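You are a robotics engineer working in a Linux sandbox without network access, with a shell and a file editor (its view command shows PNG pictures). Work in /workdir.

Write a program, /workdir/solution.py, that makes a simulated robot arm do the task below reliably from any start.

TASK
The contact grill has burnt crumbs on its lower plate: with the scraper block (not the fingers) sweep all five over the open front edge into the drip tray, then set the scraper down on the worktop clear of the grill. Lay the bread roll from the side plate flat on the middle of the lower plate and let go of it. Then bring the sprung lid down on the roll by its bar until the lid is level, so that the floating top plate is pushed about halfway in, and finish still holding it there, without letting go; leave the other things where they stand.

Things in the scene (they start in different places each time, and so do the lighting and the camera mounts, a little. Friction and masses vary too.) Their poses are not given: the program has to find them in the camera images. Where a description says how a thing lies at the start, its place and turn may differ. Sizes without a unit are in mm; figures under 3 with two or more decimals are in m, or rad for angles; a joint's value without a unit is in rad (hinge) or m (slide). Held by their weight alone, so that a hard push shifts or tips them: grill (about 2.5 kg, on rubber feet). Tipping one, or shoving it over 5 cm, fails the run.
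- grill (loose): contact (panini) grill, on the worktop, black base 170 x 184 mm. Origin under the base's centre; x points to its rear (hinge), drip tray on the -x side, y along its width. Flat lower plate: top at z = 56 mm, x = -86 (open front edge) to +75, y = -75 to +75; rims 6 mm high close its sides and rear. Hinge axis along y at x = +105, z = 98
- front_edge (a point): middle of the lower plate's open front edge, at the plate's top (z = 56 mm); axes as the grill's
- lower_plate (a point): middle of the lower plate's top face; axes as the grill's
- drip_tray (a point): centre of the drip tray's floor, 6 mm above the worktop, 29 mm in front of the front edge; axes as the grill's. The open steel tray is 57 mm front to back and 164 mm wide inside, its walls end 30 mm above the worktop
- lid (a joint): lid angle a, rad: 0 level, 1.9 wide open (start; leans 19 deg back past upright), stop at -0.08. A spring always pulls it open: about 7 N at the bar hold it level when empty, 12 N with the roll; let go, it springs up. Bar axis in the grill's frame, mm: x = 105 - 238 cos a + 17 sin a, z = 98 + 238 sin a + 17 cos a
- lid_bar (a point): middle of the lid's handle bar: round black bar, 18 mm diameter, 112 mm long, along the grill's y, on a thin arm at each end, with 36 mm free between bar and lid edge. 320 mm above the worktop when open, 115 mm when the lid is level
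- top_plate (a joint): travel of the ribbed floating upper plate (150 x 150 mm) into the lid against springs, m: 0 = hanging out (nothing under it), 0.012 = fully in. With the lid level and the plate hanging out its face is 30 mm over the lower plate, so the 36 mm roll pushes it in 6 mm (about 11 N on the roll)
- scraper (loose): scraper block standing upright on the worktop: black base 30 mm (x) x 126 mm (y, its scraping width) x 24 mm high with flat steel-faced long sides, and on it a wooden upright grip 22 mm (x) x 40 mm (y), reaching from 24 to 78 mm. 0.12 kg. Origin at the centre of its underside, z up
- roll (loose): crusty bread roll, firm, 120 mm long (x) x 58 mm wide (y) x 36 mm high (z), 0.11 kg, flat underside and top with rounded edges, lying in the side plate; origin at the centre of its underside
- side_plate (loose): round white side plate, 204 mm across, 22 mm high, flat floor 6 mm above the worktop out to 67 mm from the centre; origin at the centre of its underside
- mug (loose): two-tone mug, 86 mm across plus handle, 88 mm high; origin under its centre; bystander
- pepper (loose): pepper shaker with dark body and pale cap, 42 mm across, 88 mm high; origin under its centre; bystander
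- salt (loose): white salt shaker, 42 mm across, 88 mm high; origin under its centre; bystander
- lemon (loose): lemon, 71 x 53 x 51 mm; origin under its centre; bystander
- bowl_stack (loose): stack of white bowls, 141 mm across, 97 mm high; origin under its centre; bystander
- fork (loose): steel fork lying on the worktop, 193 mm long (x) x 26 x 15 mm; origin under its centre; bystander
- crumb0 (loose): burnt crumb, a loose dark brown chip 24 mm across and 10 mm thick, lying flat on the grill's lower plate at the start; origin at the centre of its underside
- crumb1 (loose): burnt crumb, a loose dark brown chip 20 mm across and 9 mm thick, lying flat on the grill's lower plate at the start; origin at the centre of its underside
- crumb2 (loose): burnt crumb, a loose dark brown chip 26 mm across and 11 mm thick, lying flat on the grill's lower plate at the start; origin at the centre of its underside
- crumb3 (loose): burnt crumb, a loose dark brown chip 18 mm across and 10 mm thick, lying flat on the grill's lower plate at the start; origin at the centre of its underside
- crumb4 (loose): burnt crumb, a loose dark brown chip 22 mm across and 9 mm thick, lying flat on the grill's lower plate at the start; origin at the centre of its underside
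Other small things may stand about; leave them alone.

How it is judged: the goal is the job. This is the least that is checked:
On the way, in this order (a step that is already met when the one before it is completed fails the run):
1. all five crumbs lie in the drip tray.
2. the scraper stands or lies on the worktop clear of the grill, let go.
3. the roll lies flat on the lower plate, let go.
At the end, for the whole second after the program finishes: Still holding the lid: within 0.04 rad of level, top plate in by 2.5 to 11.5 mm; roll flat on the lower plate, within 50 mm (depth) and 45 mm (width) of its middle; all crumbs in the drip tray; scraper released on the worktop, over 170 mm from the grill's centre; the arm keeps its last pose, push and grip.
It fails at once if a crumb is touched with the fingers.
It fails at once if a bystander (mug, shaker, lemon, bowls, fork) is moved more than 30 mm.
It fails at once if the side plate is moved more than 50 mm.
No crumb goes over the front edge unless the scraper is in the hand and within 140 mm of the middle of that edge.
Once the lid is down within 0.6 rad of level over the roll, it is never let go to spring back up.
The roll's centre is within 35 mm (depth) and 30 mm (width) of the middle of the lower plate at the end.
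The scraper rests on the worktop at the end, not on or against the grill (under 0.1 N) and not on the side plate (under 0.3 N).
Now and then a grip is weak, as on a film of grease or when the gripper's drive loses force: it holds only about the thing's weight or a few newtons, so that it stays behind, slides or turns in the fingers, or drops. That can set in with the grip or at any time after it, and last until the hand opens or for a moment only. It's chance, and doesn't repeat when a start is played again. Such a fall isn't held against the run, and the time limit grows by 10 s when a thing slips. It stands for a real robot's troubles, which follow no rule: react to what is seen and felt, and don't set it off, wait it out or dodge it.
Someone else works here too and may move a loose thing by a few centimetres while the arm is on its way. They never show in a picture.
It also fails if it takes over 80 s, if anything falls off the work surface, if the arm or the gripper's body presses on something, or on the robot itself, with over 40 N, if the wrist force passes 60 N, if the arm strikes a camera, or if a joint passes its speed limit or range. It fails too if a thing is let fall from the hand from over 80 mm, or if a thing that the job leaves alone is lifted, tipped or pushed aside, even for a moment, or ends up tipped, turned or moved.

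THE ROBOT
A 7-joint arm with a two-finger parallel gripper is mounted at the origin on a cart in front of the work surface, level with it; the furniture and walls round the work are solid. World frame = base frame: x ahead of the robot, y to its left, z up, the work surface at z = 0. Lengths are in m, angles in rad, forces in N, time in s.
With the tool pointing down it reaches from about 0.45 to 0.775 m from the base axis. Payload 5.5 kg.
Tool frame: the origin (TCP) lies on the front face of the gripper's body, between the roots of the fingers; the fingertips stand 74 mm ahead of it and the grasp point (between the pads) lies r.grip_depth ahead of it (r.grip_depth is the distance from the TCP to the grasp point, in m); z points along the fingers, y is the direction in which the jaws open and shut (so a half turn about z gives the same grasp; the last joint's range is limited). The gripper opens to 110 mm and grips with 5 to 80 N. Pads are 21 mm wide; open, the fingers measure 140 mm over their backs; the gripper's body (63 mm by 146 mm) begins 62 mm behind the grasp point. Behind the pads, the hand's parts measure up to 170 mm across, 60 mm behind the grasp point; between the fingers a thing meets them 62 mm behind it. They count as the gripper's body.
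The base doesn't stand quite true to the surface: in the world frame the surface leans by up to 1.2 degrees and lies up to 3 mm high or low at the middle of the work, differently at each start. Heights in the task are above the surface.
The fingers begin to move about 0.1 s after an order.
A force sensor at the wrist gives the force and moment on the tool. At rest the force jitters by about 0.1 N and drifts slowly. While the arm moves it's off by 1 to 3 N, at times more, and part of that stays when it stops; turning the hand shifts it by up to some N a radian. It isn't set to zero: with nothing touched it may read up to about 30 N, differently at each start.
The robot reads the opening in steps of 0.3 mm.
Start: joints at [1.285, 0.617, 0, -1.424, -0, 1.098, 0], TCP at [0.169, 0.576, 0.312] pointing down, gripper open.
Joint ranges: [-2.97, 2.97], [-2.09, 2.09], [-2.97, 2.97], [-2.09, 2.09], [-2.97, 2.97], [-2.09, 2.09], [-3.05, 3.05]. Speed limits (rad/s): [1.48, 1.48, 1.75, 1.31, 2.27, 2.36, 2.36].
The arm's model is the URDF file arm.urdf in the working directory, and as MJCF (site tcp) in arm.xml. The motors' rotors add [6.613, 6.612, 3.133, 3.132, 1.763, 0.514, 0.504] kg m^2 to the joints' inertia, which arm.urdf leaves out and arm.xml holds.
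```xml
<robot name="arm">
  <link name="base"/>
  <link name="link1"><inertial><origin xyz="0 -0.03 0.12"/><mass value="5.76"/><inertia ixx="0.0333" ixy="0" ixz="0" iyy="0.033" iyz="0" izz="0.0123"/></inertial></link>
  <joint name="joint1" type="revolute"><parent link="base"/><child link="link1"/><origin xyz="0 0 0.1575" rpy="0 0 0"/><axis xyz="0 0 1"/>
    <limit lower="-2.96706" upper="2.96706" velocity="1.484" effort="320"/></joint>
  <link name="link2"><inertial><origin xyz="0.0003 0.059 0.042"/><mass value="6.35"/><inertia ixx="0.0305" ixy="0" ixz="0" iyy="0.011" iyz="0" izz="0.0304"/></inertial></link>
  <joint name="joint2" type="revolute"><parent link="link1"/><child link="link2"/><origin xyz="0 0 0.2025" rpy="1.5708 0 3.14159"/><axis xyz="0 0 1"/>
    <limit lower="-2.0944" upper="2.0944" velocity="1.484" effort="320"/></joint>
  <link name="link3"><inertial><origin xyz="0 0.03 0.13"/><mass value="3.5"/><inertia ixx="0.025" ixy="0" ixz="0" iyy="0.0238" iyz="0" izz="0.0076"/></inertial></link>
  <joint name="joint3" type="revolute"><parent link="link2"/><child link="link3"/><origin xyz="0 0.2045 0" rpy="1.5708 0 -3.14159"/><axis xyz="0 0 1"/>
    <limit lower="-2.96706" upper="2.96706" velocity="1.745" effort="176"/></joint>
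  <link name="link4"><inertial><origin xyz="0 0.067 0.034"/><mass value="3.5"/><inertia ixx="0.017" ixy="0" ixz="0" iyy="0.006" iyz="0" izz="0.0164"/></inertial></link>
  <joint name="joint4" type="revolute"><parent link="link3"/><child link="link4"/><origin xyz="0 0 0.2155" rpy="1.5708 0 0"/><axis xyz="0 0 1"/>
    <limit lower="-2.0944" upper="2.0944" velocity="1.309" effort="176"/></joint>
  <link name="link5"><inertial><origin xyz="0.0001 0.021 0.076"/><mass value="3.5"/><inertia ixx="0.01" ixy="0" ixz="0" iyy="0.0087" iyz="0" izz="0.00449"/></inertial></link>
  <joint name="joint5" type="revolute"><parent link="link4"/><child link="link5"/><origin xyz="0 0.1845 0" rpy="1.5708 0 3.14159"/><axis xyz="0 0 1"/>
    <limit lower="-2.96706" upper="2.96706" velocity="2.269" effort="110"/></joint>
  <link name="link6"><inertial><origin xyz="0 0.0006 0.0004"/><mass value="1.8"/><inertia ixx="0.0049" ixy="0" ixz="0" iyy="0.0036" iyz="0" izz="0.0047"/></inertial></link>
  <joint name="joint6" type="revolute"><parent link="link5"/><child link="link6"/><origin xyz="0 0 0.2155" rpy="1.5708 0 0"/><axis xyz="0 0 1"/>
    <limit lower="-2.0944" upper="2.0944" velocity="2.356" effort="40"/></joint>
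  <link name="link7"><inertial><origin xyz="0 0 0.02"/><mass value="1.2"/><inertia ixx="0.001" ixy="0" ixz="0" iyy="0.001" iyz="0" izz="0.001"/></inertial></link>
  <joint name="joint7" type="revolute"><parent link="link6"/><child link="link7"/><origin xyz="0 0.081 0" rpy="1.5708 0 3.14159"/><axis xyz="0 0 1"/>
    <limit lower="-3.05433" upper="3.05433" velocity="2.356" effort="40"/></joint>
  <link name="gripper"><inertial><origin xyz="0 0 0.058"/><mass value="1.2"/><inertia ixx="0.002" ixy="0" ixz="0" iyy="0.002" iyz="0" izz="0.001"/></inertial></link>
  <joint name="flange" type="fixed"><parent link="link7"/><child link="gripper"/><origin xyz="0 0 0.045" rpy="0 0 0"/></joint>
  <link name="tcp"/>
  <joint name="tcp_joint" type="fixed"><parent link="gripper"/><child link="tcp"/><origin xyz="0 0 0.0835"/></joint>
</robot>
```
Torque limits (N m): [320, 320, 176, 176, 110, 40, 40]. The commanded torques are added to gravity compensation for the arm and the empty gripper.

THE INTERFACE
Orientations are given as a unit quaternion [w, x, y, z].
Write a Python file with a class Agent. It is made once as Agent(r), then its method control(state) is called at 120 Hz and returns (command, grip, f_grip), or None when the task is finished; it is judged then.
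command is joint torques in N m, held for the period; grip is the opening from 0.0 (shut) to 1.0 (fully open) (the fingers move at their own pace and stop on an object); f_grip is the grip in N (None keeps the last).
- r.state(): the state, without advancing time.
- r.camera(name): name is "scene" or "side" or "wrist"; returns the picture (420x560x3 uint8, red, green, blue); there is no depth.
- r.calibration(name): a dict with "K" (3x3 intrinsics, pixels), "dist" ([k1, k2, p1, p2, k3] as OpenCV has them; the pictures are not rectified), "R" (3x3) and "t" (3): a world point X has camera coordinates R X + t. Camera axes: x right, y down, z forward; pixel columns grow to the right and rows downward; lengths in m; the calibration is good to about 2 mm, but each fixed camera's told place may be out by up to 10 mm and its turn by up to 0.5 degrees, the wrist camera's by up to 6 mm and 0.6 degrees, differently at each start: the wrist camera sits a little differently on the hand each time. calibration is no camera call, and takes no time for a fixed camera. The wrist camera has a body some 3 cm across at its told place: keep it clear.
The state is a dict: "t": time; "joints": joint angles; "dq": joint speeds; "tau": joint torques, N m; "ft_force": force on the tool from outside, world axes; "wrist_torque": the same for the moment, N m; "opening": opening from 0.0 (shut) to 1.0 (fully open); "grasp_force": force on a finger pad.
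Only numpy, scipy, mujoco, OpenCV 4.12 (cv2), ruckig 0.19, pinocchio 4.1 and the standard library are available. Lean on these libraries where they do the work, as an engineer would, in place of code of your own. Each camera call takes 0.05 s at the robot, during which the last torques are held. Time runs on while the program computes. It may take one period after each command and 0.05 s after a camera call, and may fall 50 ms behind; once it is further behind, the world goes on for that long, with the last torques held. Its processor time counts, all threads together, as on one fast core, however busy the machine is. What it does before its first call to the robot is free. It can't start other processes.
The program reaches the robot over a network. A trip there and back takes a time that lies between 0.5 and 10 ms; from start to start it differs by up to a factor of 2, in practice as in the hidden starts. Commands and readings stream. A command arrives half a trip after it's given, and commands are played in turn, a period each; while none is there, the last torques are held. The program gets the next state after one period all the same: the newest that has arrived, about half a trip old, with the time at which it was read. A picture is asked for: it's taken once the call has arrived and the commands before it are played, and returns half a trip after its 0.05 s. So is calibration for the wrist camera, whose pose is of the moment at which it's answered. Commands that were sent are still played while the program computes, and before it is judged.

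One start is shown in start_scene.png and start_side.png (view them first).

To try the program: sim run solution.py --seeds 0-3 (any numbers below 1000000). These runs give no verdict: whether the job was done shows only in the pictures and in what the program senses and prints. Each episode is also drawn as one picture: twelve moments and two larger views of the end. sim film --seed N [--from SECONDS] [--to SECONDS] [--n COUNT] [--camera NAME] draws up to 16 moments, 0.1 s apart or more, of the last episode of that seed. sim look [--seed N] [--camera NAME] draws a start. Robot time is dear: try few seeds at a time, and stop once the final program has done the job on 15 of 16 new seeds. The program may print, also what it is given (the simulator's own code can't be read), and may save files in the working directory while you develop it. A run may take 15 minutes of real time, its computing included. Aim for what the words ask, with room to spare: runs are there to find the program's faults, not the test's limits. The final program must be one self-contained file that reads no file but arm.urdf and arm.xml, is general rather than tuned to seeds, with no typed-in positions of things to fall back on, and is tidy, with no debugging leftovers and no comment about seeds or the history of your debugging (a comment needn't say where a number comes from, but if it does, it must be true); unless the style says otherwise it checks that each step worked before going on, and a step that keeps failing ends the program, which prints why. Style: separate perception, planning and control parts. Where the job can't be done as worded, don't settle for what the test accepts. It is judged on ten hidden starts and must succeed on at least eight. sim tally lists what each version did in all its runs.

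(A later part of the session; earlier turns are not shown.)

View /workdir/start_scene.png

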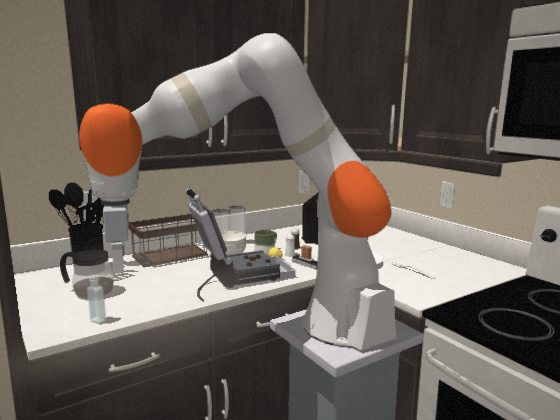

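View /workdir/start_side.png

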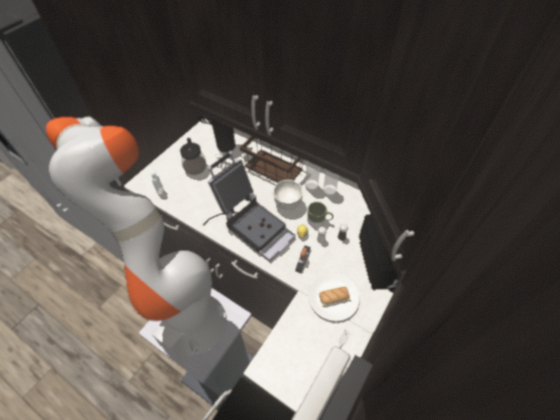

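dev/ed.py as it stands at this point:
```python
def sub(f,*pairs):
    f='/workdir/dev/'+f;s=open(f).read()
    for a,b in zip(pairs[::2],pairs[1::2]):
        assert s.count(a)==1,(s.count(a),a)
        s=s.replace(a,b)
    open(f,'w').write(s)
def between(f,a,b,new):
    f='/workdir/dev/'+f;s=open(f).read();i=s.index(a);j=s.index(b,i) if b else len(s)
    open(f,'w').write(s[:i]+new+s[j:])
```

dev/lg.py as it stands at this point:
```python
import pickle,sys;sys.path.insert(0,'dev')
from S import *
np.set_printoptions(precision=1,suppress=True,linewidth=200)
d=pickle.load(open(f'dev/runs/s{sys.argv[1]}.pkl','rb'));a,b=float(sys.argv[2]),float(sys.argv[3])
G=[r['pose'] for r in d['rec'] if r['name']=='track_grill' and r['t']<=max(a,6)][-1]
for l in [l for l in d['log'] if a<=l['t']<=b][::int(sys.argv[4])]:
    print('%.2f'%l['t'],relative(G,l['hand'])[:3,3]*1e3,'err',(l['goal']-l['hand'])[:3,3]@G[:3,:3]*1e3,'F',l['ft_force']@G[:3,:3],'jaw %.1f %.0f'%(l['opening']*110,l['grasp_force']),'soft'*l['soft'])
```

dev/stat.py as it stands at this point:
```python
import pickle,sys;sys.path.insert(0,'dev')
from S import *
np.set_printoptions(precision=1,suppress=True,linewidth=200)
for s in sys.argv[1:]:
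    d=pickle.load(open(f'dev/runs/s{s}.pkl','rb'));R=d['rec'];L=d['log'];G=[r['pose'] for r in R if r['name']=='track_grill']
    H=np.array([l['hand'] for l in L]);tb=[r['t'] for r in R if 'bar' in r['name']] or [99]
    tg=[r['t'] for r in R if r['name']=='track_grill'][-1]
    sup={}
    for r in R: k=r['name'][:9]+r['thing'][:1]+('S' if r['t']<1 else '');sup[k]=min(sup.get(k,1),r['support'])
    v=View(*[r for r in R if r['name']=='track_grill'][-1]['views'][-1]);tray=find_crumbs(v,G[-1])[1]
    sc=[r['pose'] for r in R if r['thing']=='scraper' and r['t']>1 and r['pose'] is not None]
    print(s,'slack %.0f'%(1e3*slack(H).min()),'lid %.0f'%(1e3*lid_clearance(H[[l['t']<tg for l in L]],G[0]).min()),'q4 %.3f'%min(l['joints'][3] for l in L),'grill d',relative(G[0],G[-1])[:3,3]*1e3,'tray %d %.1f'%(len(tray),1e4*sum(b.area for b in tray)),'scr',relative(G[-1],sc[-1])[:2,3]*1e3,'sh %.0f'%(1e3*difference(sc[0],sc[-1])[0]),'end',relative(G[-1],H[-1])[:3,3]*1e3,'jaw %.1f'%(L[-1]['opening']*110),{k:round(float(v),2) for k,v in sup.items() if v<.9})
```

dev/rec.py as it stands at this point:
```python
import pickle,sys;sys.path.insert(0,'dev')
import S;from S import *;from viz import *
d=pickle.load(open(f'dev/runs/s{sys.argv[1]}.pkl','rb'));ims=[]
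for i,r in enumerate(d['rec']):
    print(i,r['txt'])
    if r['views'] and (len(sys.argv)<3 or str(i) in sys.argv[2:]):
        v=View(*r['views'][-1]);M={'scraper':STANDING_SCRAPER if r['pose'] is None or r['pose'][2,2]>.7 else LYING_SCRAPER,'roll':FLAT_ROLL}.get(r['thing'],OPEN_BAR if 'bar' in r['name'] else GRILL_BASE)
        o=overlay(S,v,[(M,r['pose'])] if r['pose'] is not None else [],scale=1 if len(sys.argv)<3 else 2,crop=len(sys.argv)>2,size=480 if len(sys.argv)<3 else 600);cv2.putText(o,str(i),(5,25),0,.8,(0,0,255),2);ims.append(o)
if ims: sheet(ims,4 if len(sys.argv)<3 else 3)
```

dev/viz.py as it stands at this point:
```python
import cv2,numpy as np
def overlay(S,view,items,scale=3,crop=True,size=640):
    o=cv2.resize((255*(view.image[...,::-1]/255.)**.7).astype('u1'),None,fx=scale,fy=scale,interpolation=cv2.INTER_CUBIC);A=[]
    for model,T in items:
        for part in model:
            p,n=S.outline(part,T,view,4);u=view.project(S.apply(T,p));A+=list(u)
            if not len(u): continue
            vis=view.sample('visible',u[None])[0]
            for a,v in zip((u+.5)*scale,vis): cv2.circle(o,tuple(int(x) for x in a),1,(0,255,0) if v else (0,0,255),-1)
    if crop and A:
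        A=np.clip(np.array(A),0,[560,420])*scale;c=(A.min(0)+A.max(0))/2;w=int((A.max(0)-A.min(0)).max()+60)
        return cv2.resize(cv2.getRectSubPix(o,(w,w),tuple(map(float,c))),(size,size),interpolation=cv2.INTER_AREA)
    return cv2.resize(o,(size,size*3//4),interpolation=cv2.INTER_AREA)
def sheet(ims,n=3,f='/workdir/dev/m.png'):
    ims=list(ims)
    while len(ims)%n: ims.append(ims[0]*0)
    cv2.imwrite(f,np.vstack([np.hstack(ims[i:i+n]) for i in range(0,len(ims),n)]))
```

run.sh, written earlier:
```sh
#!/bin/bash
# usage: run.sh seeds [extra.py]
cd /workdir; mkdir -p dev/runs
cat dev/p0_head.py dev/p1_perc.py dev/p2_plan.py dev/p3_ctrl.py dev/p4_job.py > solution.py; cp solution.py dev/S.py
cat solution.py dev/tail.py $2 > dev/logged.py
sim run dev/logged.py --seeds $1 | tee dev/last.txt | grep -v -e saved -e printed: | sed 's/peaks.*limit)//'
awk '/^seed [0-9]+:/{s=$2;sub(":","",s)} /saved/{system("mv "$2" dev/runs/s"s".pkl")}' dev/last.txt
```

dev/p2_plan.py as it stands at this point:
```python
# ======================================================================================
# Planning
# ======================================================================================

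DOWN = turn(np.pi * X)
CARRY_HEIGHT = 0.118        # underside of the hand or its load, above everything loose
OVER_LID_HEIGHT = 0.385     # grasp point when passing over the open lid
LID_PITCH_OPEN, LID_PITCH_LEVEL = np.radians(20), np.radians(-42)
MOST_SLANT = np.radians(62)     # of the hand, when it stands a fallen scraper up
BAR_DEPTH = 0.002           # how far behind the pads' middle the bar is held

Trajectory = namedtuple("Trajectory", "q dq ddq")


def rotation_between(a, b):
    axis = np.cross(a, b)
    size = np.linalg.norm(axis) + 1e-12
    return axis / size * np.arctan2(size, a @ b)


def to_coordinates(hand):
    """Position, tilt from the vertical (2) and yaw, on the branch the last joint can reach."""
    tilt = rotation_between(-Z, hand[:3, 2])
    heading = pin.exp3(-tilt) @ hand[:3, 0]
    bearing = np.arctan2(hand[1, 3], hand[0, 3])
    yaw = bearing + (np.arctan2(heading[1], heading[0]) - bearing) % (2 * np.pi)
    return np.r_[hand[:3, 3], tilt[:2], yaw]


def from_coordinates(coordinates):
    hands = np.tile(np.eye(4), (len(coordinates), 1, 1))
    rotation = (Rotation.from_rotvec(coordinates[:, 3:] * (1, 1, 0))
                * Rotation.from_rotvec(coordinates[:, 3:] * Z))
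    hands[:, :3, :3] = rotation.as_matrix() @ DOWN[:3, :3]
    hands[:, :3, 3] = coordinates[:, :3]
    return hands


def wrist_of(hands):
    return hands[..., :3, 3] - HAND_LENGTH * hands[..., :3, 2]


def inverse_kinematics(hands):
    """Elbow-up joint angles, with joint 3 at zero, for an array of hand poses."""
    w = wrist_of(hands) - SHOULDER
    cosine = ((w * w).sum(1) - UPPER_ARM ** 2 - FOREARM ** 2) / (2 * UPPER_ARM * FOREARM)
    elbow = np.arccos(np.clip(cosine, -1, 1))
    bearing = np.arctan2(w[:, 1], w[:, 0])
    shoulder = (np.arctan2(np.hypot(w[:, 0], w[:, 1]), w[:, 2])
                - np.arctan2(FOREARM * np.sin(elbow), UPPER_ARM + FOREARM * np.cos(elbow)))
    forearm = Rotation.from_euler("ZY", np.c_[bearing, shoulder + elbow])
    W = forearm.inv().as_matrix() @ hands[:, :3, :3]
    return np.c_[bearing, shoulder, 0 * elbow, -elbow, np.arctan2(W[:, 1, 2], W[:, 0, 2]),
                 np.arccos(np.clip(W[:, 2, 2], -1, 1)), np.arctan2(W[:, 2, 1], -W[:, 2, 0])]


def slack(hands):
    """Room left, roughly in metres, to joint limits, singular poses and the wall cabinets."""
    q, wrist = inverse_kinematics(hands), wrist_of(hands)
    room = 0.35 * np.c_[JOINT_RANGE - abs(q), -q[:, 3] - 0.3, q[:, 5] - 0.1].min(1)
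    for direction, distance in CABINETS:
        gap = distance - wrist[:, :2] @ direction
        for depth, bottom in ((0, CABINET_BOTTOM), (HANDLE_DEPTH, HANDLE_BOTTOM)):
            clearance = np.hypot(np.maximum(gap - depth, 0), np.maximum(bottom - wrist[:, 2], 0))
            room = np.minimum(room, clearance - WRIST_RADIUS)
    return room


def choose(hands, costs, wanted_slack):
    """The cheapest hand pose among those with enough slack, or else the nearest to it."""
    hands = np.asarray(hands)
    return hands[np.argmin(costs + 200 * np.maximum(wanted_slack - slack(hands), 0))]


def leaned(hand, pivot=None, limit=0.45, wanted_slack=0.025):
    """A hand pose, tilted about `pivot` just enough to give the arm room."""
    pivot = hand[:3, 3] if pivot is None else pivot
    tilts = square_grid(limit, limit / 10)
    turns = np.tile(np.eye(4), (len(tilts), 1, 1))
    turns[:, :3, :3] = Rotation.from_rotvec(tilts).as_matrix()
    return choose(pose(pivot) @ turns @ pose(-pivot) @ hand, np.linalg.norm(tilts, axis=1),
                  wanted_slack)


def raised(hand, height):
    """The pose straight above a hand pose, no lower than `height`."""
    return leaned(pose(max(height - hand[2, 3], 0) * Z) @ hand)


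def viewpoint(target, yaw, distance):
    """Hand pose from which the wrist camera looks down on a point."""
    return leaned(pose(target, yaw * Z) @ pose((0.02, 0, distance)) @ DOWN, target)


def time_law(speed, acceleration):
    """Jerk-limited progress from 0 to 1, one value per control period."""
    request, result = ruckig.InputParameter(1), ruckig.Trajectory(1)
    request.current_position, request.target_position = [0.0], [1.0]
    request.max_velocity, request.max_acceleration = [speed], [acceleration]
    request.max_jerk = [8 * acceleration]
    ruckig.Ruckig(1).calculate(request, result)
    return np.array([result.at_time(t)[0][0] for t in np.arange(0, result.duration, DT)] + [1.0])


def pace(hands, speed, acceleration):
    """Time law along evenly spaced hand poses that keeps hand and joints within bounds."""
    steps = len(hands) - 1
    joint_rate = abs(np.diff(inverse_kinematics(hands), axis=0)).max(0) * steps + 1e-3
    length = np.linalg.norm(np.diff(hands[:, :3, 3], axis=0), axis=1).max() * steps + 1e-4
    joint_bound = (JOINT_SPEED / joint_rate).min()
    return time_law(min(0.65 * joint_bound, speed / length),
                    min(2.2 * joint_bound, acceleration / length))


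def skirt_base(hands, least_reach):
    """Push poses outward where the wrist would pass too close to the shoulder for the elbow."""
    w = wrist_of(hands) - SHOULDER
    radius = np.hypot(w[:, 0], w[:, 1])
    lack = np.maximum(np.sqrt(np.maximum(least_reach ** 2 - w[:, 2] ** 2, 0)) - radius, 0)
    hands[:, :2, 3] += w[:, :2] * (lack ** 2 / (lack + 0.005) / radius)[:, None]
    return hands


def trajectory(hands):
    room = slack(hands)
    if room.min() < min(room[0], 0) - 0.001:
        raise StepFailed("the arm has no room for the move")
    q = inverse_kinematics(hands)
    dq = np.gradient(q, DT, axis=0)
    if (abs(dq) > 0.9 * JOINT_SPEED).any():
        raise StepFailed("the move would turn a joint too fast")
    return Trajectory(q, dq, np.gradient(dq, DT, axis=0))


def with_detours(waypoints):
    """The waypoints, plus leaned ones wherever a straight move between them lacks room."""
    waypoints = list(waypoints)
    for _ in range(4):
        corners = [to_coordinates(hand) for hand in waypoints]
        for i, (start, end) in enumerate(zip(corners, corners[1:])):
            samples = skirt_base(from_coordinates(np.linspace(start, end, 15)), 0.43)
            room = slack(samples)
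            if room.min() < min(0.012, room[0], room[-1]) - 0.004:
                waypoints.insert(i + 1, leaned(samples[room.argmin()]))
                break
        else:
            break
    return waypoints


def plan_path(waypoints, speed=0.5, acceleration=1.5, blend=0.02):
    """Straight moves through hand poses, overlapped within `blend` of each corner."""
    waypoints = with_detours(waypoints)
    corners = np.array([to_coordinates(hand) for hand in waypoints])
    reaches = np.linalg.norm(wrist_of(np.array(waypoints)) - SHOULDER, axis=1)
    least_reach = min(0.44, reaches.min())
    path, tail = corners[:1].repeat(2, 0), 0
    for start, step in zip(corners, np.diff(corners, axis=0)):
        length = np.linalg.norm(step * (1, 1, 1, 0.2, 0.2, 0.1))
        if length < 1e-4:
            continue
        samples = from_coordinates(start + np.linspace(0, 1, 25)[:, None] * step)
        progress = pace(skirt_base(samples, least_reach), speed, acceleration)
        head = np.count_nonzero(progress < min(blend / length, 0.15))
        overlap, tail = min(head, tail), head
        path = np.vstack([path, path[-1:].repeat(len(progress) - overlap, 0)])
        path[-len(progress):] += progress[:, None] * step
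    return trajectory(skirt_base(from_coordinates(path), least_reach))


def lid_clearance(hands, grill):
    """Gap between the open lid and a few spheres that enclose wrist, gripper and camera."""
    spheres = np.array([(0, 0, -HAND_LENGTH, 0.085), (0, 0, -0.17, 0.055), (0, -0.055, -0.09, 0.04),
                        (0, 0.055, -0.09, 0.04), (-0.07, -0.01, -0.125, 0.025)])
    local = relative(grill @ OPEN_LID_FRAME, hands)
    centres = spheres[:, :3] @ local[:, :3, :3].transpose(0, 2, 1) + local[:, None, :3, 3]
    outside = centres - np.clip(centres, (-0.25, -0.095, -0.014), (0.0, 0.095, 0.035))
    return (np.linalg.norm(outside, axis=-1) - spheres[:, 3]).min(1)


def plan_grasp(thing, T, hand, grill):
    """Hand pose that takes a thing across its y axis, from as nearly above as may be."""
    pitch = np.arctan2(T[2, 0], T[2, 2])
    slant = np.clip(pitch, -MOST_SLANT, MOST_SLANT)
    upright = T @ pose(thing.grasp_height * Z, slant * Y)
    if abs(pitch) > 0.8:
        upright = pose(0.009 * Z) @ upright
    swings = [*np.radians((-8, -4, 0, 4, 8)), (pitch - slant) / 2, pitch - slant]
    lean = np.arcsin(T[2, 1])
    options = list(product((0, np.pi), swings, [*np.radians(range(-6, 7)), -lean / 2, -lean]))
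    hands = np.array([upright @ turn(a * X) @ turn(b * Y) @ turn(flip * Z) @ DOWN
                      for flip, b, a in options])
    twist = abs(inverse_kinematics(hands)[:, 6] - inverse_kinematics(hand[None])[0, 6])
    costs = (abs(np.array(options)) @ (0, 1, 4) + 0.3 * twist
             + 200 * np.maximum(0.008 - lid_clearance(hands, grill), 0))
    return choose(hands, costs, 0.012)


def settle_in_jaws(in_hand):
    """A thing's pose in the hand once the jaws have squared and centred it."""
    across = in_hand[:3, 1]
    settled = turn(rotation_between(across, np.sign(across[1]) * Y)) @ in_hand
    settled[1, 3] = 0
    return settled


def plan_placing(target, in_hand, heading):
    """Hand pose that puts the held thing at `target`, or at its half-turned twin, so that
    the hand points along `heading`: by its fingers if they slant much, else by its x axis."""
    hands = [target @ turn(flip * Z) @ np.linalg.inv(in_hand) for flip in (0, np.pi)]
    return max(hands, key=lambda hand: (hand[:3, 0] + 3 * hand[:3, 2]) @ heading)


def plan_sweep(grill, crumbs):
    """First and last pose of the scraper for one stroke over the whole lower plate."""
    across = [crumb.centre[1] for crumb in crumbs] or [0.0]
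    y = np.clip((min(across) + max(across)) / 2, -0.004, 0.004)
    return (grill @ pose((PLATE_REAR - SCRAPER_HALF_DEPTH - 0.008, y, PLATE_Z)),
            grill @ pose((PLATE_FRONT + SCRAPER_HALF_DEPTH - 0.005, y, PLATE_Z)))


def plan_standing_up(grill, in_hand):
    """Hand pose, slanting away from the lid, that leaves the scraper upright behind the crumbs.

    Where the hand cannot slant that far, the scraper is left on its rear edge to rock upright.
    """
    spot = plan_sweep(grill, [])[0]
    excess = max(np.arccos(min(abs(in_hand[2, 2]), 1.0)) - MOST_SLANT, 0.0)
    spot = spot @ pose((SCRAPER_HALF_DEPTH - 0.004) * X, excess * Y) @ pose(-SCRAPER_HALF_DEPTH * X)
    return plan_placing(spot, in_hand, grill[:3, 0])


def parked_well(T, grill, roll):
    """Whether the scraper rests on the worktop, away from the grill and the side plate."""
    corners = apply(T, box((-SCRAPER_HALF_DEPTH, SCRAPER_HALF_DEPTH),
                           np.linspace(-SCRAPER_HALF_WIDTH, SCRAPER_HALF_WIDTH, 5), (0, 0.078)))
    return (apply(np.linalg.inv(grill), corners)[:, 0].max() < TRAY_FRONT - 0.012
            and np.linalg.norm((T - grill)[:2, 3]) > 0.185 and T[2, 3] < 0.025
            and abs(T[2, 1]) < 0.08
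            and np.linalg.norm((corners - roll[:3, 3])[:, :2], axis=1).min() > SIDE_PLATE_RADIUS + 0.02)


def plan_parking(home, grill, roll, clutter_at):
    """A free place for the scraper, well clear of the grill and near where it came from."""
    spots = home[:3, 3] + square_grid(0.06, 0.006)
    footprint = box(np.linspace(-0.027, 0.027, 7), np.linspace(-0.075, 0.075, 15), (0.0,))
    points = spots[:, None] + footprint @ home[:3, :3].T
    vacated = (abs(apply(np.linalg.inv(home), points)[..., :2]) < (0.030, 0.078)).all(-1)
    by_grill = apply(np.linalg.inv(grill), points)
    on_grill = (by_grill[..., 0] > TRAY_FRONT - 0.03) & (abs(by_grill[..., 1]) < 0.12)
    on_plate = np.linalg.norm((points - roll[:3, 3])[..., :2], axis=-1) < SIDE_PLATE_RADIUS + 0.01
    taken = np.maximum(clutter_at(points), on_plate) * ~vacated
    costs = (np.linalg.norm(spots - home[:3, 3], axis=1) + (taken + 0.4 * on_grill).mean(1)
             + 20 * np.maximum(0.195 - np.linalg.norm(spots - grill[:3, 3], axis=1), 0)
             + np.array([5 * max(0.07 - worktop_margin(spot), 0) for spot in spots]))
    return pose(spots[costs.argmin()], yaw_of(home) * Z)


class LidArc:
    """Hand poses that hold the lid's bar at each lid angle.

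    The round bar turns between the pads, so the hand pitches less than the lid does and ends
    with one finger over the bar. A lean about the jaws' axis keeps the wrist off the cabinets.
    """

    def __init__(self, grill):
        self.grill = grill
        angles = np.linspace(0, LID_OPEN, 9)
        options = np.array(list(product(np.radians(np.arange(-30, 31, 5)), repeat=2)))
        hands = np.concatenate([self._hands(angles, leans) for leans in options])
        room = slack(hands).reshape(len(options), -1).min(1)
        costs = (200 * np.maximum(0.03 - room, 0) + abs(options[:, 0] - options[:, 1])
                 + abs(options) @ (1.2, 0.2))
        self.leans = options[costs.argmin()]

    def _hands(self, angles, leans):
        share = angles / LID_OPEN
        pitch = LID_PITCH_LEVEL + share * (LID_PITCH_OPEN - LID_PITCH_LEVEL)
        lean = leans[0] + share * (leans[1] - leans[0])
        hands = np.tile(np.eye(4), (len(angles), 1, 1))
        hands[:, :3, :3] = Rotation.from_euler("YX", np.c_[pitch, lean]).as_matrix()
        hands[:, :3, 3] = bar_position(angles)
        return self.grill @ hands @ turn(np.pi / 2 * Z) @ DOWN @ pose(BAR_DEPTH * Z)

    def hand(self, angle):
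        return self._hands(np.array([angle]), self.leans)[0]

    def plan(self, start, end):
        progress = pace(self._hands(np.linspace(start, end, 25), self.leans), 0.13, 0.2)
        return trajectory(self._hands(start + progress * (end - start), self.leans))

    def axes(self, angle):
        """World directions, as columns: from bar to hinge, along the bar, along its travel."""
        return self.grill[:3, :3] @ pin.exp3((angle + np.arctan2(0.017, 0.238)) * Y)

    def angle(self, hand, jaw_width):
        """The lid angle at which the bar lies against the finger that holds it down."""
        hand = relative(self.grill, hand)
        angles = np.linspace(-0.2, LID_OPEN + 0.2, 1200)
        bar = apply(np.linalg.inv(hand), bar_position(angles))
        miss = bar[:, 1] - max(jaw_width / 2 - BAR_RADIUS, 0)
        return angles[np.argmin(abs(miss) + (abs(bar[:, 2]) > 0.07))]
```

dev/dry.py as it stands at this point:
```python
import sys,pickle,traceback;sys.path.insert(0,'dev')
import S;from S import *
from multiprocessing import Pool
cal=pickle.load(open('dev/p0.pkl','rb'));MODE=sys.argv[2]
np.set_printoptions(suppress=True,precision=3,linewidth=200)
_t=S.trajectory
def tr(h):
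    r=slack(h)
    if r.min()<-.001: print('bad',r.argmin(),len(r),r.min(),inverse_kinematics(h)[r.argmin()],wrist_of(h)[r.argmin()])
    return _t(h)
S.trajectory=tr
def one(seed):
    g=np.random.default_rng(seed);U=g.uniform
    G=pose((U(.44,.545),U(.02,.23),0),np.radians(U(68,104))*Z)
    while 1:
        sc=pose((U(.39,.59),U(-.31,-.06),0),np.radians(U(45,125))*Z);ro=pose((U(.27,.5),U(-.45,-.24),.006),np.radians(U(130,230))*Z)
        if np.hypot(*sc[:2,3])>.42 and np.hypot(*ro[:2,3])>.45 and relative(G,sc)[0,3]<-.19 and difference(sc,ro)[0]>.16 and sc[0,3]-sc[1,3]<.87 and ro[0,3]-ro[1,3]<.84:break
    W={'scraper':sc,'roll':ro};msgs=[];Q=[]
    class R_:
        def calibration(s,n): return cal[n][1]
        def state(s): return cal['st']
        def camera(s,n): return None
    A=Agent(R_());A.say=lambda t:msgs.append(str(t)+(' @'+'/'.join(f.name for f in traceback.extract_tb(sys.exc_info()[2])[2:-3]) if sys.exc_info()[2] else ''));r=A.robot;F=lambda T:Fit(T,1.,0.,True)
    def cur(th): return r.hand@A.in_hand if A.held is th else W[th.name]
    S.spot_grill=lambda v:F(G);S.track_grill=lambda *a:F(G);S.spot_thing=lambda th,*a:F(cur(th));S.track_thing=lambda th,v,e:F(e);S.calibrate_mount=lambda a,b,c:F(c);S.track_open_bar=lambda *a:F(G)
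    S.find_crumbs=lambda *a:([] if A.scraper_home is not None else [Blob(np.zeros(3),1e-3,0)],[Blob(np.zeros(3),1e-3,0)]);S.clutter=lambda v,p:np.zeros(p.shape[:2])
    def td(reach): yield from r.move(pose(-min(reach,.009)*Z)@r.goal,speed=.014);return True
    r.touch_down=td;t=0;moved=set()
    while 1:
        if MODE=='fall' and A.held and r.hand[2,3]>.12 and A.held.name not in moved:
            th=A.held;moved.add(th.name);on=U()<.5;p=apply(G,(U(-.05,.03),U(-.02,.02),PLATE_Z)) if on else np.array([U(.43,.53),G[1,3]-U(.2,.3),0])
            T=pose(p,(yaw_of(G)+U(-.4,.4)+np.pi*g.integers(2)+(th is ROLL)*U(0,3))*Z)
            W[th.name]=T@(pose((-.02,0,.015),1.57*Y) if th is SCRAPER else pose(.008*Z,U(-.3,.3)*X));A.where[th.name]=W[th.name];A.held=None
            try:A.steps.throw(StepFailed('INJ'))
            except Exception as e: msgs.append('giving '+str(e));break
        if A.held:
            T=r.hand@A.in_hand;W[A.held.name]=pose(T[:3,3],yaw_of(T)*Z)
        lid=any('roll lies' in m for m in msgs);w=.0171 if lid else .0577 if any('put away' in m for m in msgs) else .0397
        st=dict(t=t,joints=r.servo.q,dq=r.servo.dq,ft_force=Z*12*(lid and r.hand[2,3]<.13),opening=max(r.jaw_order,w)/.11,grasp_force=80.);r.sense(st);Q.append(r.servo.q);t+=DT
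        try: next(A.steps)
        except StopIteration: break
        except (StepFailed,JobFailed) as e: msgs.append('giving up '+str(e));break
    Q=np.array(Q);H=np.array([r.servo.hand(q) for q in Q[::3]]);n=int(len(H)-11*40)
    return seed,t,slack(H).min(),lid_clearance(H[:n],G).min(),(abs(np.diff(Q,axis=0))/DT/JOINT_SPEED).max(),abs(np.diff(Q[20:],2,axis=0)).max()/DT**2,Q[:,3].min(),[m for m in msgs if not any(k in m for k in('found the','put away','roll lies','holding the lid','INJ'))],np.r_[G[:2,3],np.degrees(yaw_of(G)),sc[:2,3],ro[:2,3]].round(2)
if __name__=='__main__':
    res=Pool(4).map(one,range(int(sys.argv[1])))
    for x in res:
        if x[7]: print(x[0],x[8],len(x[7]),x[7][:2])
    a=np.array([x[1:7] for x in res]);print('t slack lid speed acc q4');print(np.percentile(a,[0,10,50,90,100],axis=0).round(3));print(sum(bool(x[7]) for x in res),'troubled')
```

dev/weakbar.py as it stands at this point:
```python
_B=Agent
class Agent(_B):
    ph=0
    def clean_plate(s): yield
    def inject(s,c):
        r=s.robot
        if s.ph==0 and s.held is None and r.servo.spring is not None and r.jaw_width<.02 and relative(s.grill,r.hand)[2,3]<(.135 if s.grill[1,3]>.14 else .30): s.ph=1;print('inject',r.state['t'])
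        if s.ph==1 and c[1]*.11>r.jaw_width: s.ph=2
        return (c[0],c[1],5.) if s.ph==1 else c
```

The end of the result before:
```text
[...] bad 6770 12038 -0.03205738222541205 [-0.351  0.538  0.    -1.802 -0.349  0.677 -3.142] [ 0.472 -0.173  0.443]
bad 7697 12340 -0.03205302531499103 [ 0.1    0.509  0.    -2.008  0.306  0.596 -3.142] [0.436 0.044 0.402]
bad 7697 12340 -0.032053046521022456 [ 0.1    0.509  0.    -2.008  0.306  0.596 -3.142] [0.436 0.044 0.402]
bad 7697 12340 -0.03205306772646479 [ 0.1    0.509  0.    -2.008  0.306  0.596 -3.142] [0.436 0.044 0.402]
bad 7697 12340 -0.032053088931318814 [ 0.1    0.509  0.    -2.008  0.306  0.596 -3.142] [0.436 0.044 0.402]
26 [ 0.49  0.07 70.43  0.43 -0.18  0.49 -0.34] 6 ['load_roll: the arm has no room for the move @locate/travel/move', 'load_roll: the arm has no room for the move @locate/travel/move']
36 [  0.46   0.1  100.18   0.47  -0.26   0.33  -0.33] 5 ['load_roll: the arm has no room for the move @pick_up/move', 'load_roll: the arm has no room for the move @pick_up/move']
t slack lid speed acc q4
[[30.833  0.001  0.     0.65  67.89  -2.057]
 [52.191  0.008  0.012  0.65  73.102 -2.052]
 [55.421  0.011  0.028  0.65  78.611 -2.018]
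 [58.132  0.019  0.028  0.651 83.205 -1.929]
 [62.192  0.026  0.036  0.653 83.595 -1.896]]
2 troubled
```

```bash
cd /workdir/dev; python - <<'E'
from ed import *
sub('p2_plan.py','''    bearing = np.arctan2(hand[1, 3], hand[0, 3])
    yaw = bearing + (np.arctan2(heading[1], heading[0]) - bearing) % (2 * np.pi)
''','''    q = inverse_kinematics(hand[None])[0]
    lowest = q[0] - q[6]
    yaw = lowest + (np.arctan2(heading[1], heading[0]) - lowest) % (2 * np.pi)
''','''    twist = abs(inverse_kinematics(hands)[:, 6] - inverse_kinematics(hand[None])[0, 6])
    costs = (abs(np.array(options)) @ (0, 1, 4) + 0.3 * twist
''','''    last_joint = inverse_kinematics(hands)[:, 6]
    twist = abs(last_joint - inverse_kinematics(hand[None])[0, 6]) + 0.7 * abs(last_joint)
    costs = (abs(np.array(options)) @ (0, 1, 4) + 0.3 * twist
''',"OVER_LID_HEIGHT = 0.385 ","OVER_LID_HEIGHT = 0.400 ")
sub('dry.py',"lid_clearance(H[:n],G).min(),","lid_clearance(H[:nl[0]//3],G).min(),fing(H[:nb[0]//3],G),low(H[-1]),","x[7]: print(x[0],x[8],len(x[7]),x[7][:2])","x[9]: print(x[0],x[10],len(x[9]),x[9][:2])","x[1:7]","x[1:9]","bool(x[7])","bool(x[9])","t slack lid","t slack lid fingers low",
"msgs=[];Q=[]","msgs=[];Q=[];nl=[];nb=[]","S.track_open_bar=lambda *a:F(G)","S.track_open_bar=lambda *a:(nb.append(len(Q)),F(G))[1]","        st=dict","        if lid: nl.append(len(Q))\n        st=dict","    Q=np.array(Q)","    nl.append(len(Q));nb.append(len(Q));Q=np.array(Q)",
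"def one",'''def fing(H,G):
    L=relative(G@OPEN_LID_FRAME,H);c=box((-.011,.011),(-.07,-.035,.035,.07),(.0125,))@L[:,:3,:3].transpose(0,2,1)+L[:,None,:3,3]
    return np.linalg.norm(c-np.clip(c,(-.25,-.095,-.014),(0,.095,.035)),axis=-1).min()
def low(h): return min(apply(h,box((-.032,.032),(-.085,.085),(-.06,)))[:,2].min(),apply(h,(-.07,-.01,-.125))[2]-.02)
def one''')
E
cd ..; cat dev/p[0-4]_*.py > dev/S.py;export OMP_NUM_THREADS=1 OPENBLAS_NUM_THREADS=1; python dev/dry.py 400 n|uniq; python dev/dry.py 100 fall|uniq
sed -i '/def clean_plate/d; s/(.135 if s.grill\[1,3\]>.14 else .30)/.122/' dev/weakbar.py; dev/run.sh 20 dev/weakbar.py;  sed -i 's/lim=.*/lim=-.055/' dev/drop.py; dev/run.sh 23-25 dev/drop.py
```

```text
bad 53 54 -0.0027965847467052857 [-0.065  0.72   0.    -1.643  0.096  0.789  1.217] [ 0.557 -0.036  0.391]
bad 53 54 -0.002132050249780762 [-0.032  0.717  0.    -1.649  0.     0.775  1.318] [ 0.556 -0.018  0.391]
bad 53 54 -0.0021320516851545818 [-0.032  0.717  0.    -1.649  0.     0.775  1.318] [ 0.556 -0.018  0.391]
bad 53 54 -0.002132051685154568 [-0.032  0.717  0.    -1.649  0.     0.775  1.318] [ 0.556 -0.018  0.391]
bad 53 54 -0.0021320516851545263 [-0.032  0.717  0.    -1.649  0.     0.775  1.318] [ 0.556 -0.018  0.391]
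316 [  0.54   0.03 102.66   0.57  -0.2    0.37  -0.36] 6 ['clean_plate: the arm has no room for the move @sweep/stroke/move', 'clean_plate: the arm has no room for the move @sweep/stroke/move']
t slack lid fingers low speed acc q4
[[35.517 -0.     0.006  0.026  0.087  0.563  5.044 -2.056]
 [36.388  0.009  0.021  0.027  0.094  0.649  5.188 -2.023]
 [37.521  0.014  0.021  0.027  0.099  0.65   5.266 -2.01 ]
 [38.927  0.025  0.021  0.027  0.101  0.65   7.628 -1.934]
 [56.825  0.038  0.028  0.028  0.196  0.65  18.296 -1.833]]
1 troubled
t slack lid fingers low speed acc q4
[[46.742  0.001 -0.     0.     0.09   0.65  65.013 -2.057]
 [52.648  0.009  0.011  0.014  0.094  0.65  70.721 -2.046]
 [55.858  0.012  0.021  0.017  0.099  0.65  78.195 -2.018]
 [58.008  0.024  0.021  0.026  0.101  0.651 83.039 -1.923]
 [61.025  0.028  0.028  0.029  0.101  0.653 83.624 -1.896]]
0 troubled
seed 20: ran (42.52 s, 0.23 s of it while the program computed)
  : {'wrist_N': 14.68, 'joint_speed': 0.65}; upsets: ['scraper was moved 26 mm at 4.8 s']
    [  4.3 s] found the grill, with 5 crumbs
    [ 21.0 s] crumbs are in the tray and the scraper is put away
    [ 32.2 s] the roll lies 3 mm from the plate's middle
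    inject 39.375
    [ 39.5 s] the grip on the bar went weak; gripping again
    [ 41.0 s] holding the lid +0.001 rad from level with 11 N
seed 20 drawn, picture: /workdir/pics/film_26_20.png
1 run
seed 23: ran (63.32 s, 1.23 s of it while the program computed)
  : {'wrist_N': 16.44, 'joint_speed': 0.65}; upsets: ['scraper was moved 27 mm at 4.5 s']
    [  4.2 s] found the grill, with 5 crumbs
    inject -0.055 9.3333
    [  9.6 s] clean_plate: the grip on the scraper went weak
    [  9.7 s] the scraper slipped out of the fingers
    [ 42.4 s] crumbs are in the tray and the scraper is put away
    [ 53.6 s] the roll lies 3 mm from the plate's middle
    [ 61.7 s] holding the lid -0.006 rad from level with 14 N
seed 24: ran (58.23 s, 0.67 s of it while the program computed)
  : {'wrist_N': 17.55, 'joint_speed': 0.65}; upsets: ['scraper was moved 35 mm at 4.5 s']
    [  4.2 s] found the grill, with 5 crumbs
    inject -0.055 9.1417
    [  9.4 s] clean_plate: the grip on the scraper went weak
    [  9.5 s] the scraper slipped out of the fingers
    [ 36.9 s] crumbs are in the tray and the scraper is put away
    [ 48.4 s] the roll lies 1 mm from the plate's middle
    [ 56.6 s] holding the lid -0.004 rad from level with 17 N
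seed 25: ran (64.38 s, 0.82 s of it while the program computed)
  : {'wrist_N': 17.09, 'joint_speed': 0.65}
    [  4.1 s] found the grill, with 5 crumbs
    inject -0.055 10.0667
    [ 10.3 s] clean_plate: the grip on the scraper went weak
    [ 10.4 s] the scraper slipped out of the fingers
    [ 38.4 s] crumbs are in the tray and the scraper is put away
    [ 42.4 s] load_roll: the grip on the roll went weak
    [ 54.7 s] the roll lies 2 mm from the plate's middle
    [ 62.8 s] holding the lid -0.004 rad from level with 17 N
seed 23 drawn, picture: /workdir/pics/film_29_23.png
seed 24 drawn, picture: /workdir/pics/film_29_24.png
seed 25 drawn, picture: /workdir/pics/film_29_25.png
3 run
```

```bash
cd /workdir; python dev/lg.py 20 39.2 41.1 8; python dev/stat.py 20 23 24 25;  python dev/rec.py 23 x | sed -n 9,26p; sim film --seed 23 --from 10 --to 28 --n 12
```

```text
39.20 [-130.3   -0.9  134.4] err [ 0.8  0.9 -1.5] F [ -4.4 -11.5  10. ] jaw 17.1 30 soft
39.27 [-131.2   -1.   128.8] err [ 0.9  1.  -1.3] F [ -5.4 -11.2  11.9] jaw 17.1 30 soft
39.33 [-131.7   -1.   124.1] err [ 0.9  1.  -1.3] F [ -6.1 -11.2  12.8] jaw 17.1 30 soft
39.40 [-132.    -1.   120.4] err [ 0.8  1.  -1.4] F [  0.3 -12.6  11.4] jaw 18.6 5 soft
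39.47 [-131.9   -1.   118.3] err [ 0.5  1.  -1.2] F [-2.1 -9.4 10.5] jaw 17.4 30 soft
39.53 [-131.9   -1.   118.1] err [ 0.5  1.  -1. ] F [ -1.3 -11.9  12.7] jaw 17.1 30 soft
39.60 [-131.9   -0.8  117.8] err [ 0.5  0.8 -0.7] F [-1.7 -9.5 11.8] jaw 23.1 4 soft
39.67 [-131.9   -0.5  117.5] err [ 0.5  0.5 -0.4] F [ -1.8 -10.   11.3] jaw 28.3 3 soft
39.73 [-131.9   -0.3  117.3] err [ 0.5  0.3 -0.2] F [ -1.6 -10.4  10.9] jaw 29.4 3 soft
39.80 [-131.1   -0.   117.4] err [-0.3  0.  -0.3] F [ 10.1 -13.   10. ] jaw 22.9 7 soft
39.87 [-130.1    0.1  117.5] err [-1.3 -0.1 -0.4] F [  5.4 -11.7  10.3] jaw 17.1 30 soft
39.93 [-129.6    0.   117.3] err [-1.8 -0.  -0.2] F [  8.6 -11.2   9.6] jaw 17.1 30 soft
40.00 [-129.4   -0.   117. ] err [-2.  0.  0.] F [  8.5 -10.7   9.6] jaw 17.1 30 soft
40.07 [-129.2   -0.   116.5] err [-2.2  0.   0.2] F [  8.5 -10.7  10.4] jaw 17.1 30 soft
40.13 [-129.1   -0.1  115.5] err [-2.4  0.1  0.2] F [  8.  -11.2  10.6] jaw 17.1 30 soft
40.20 [-129.    -0.1  114. ] err [-2.6  0.1  0.2] F [  8.6 -10.3  10.6] jaw 17.1 30 soft
40.27 [-129.1   -0.2  112.4] err [-2.6  0.2  0.3] F [ 6.5 -9.9 10.8] jaw 17.1 30 soft
40.33 [-129.2   -0.2  111.3] err [-2.6  0.2  0.4] F [  6.2 -10.   11.3] jaw 17.1 30 soft
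40.40 [-129.2   -0.2  110.9] err [-2.6  0.2  0.4] F [ 5.7 -9.3 11.2] jaw 17.1 30 soft
40.47 [-129.2   -0.2  110.9] err [-2.6  0.2  0.4] F [ 6.  -9.4 11.8] jaw 17.1 30 soft
40.53 [-129.2   -0.2  110.9] err [-2.6  0.2  0.3] F [ 5.6 -9.3 11.7] jaw 17.1 30 soft
40.60 [-129.2   -0.2  110.9] err [-2.6  0.2  0.3] F [ 6.  -9.1 11.5] jaw 17.1 30 soft
40.67 [-129.2   -0.2  111. ] err [-2.6  0.2  0.3] F [ 5.4 -8.9 11.6] jaw 17.1 30 soft
40.73 [-129.2   -0.2  111. ] err [-2.6  0.2  0.2] F [ 5.7 -9.  11.7] jaw 17.1 30 soft
40.80 [-129.2   -0.2  111. ] err [-2.6  0.2  0.2] F [ 5.5 -8.8 11.7] jaw 17.1 30 soft
40.87 [-129.2   -0.2  111. ] err [-2.6  0.2  0.2] F [ 5.5 -8.6 11.7] jaw 17.1 30 soft
40.93 [-129.2   -0.2  111. ] err [-2.6  0.2  0.2] F [ 5.5 -8.7 11.6] jaw 17.1 30 soft
41.00 [-129.2   -0.2  111.1] err [-2.6  0.2  0.2] F [ 5.3 -8.5 11.5] jaw 17.1 30 soft
20 slack 18 lid 20 q4 -2.037 grill d [-0.5 -0.1  1.3] tray 3 4.2 scr [-318.1   47. ] sh 3 end [-129.2   -0.2  111.1] jaw 17.1 {}
23 slack 13 lid 5 q4 -1.985 grill d [-0.8 -0.2  0.3] tray 4 9.5 scr [-200.4  -86.7] sh 3 end [-132.9   -1.3  113.3] jaw 17.1 {'track_gri': 0.59, 'spot_thins': 0.41, 'track_this': 0.69, 'fallens': 0.85}
24 slack 25 lid 21 q4 -2.020 grill d [ 1.  -0.   1.6] tray 5 9.6 scr [-262.8  -39. ] sh 2 end [-132.4   -2.   113.3] jaw 17.1 {'calibrate': 0.89, 'spot_thins': 0.54, 'track_this': 0.68, 'fallens': 0.87}
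25 slack 23 lid 21 q4 -2.020 grill d [-0.7  0.1  2.9] tray 5 9.8 scr [-432.3  -39.5] sh 2 end [-132.6    2.1  113.5] jaw 17.1 {'spot_thins': 0.45, 'track_this': 0.88}
8   8.2 track_thing scraper sup 1.00/0.06 [526.9 -59.6  22.7] [116.8   1.1   0.3] cpu 0.05 d=[ 0.  -0.1  0.2] 0.005
9  11.0 spot_thing scraper sup 0.47/0.66 [527.3 203.9  56. ] [74.6 -0.1  0.1] cpu 0.10 
10  12.4 spot_thing scraper sup 0.42/0.70 [524.8 205.   56.6] [74.4 -0.  -0.1] cpu 0.07 
11  13.3 fallen scraper sup 0.88/0.38 [515.5 161.4  86.9] [-106.2   81.4  179.2] cpu 0.00 
12  14.8 track_thing scraper sup 0.73/0.37 [516.  161.1  85.2] [-103.8   81.4 -178.2] cpu 0.06 d=[ 1.7 -0.5  0.1] 0.008
13  15.8 track_thing scraper sup 0.71/0.39 [516.  161.1  85. ] [ -99.9   81.9 -174.2] cpu 0.08 d=[0.1 0.  0.1] 0.013
14  16.7 track_thing scraper sup 0.69/0.40 [515.5 161.2 104.8] [ -96.3   81.6 -170.4] cpu 0.11 d=[0.3 0.5 0. ] 0.020
15  24.4 spot_thing scraper sup 0.52/0.64 [712.2 217.5  57. ] [14.5 -0.  -0.1] cpu 0.10 
16  25.8 spot_thing scraper sup 0.41/0.67 [488.  213.9  56.3] [78.5  0.1 -0.1] cpu 0.06 
17  26.8 fallen scraper sup 0.85/0.30 [485.6 203.3  62.7] [78.5 24.2 -0.2] cpu 0.00 
18  28.2 track_thing scraper sup 1.00/0.22 [486.3 204.   60.2] [78.5 21.2 -0.2] cpu 0.04 d=[ 1.9 -0.6 -2. ] 0.053
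19  29.1 track_thing scraper sup 1.00/0.24 [486.5 203.9  61.2] [78.5 20.4 -0.2] cpu 0.05 d=[-0.5 -0.2  0.9] 0.013
20  30.1 track_thing scraper sup 0.85/0.29 [486.5 204.3  81.1] [78.4 19.9 -0.3] cpu 0.05 d=[ 0.4 -0.1 -0. ] 0.010
21  31.5 track_thing scraper sup 1.00/0.14 [485.5 186.8 123.3] [79.6  0.2 -0.1] cpu 0.05 d=[ 0.2 -0.2 -0.8] 0.010
22  31.5 track_grill  sup 0.59/0.50 [484.5 189.7   0.3] [79.9 -0.2 -0.1] cpu 0.12 
23  36.9 track_thing scraper sup 1.00/0.15 [470.5 105.1  70. ] [79.9 -0.1 -0. ] cpu 0.05 d=[-0.8 -0.   0.9] 0.005
24  40.3 track_thing scraper sup 1.00/0.20 [527.2 -57.3   2.5] [116.9   0.7   0.3] cpu 0.06 d=[ 0.9 -0.9  2.9] 0.013
25  42.4 track_grill  sup 1.00/0.13 [478.  155.4   1.2] [79.7  0.5 -0.1] cpu 0.02 
picture: /workdir/pics/part_2_23.png
```

View /workdir/pics/part_2_23.png

```bash
cd /workdir; python - <<'E'
import pickle,sys;sys.path.insert(0,'dev')
import S;from S import *;from viz import *
ims=[]
for s,ii in((23,(15,22,23)),(20,(4,10,-3))):
    R=pickle.load(open(f'dev/runs/s{s}.pkl','rb'))['rec']
    for i in ii: ims.append(R[i]['views'][-1][0][...,::-1])
sheet(ims)
E
```

View /workdir/dev/m.png

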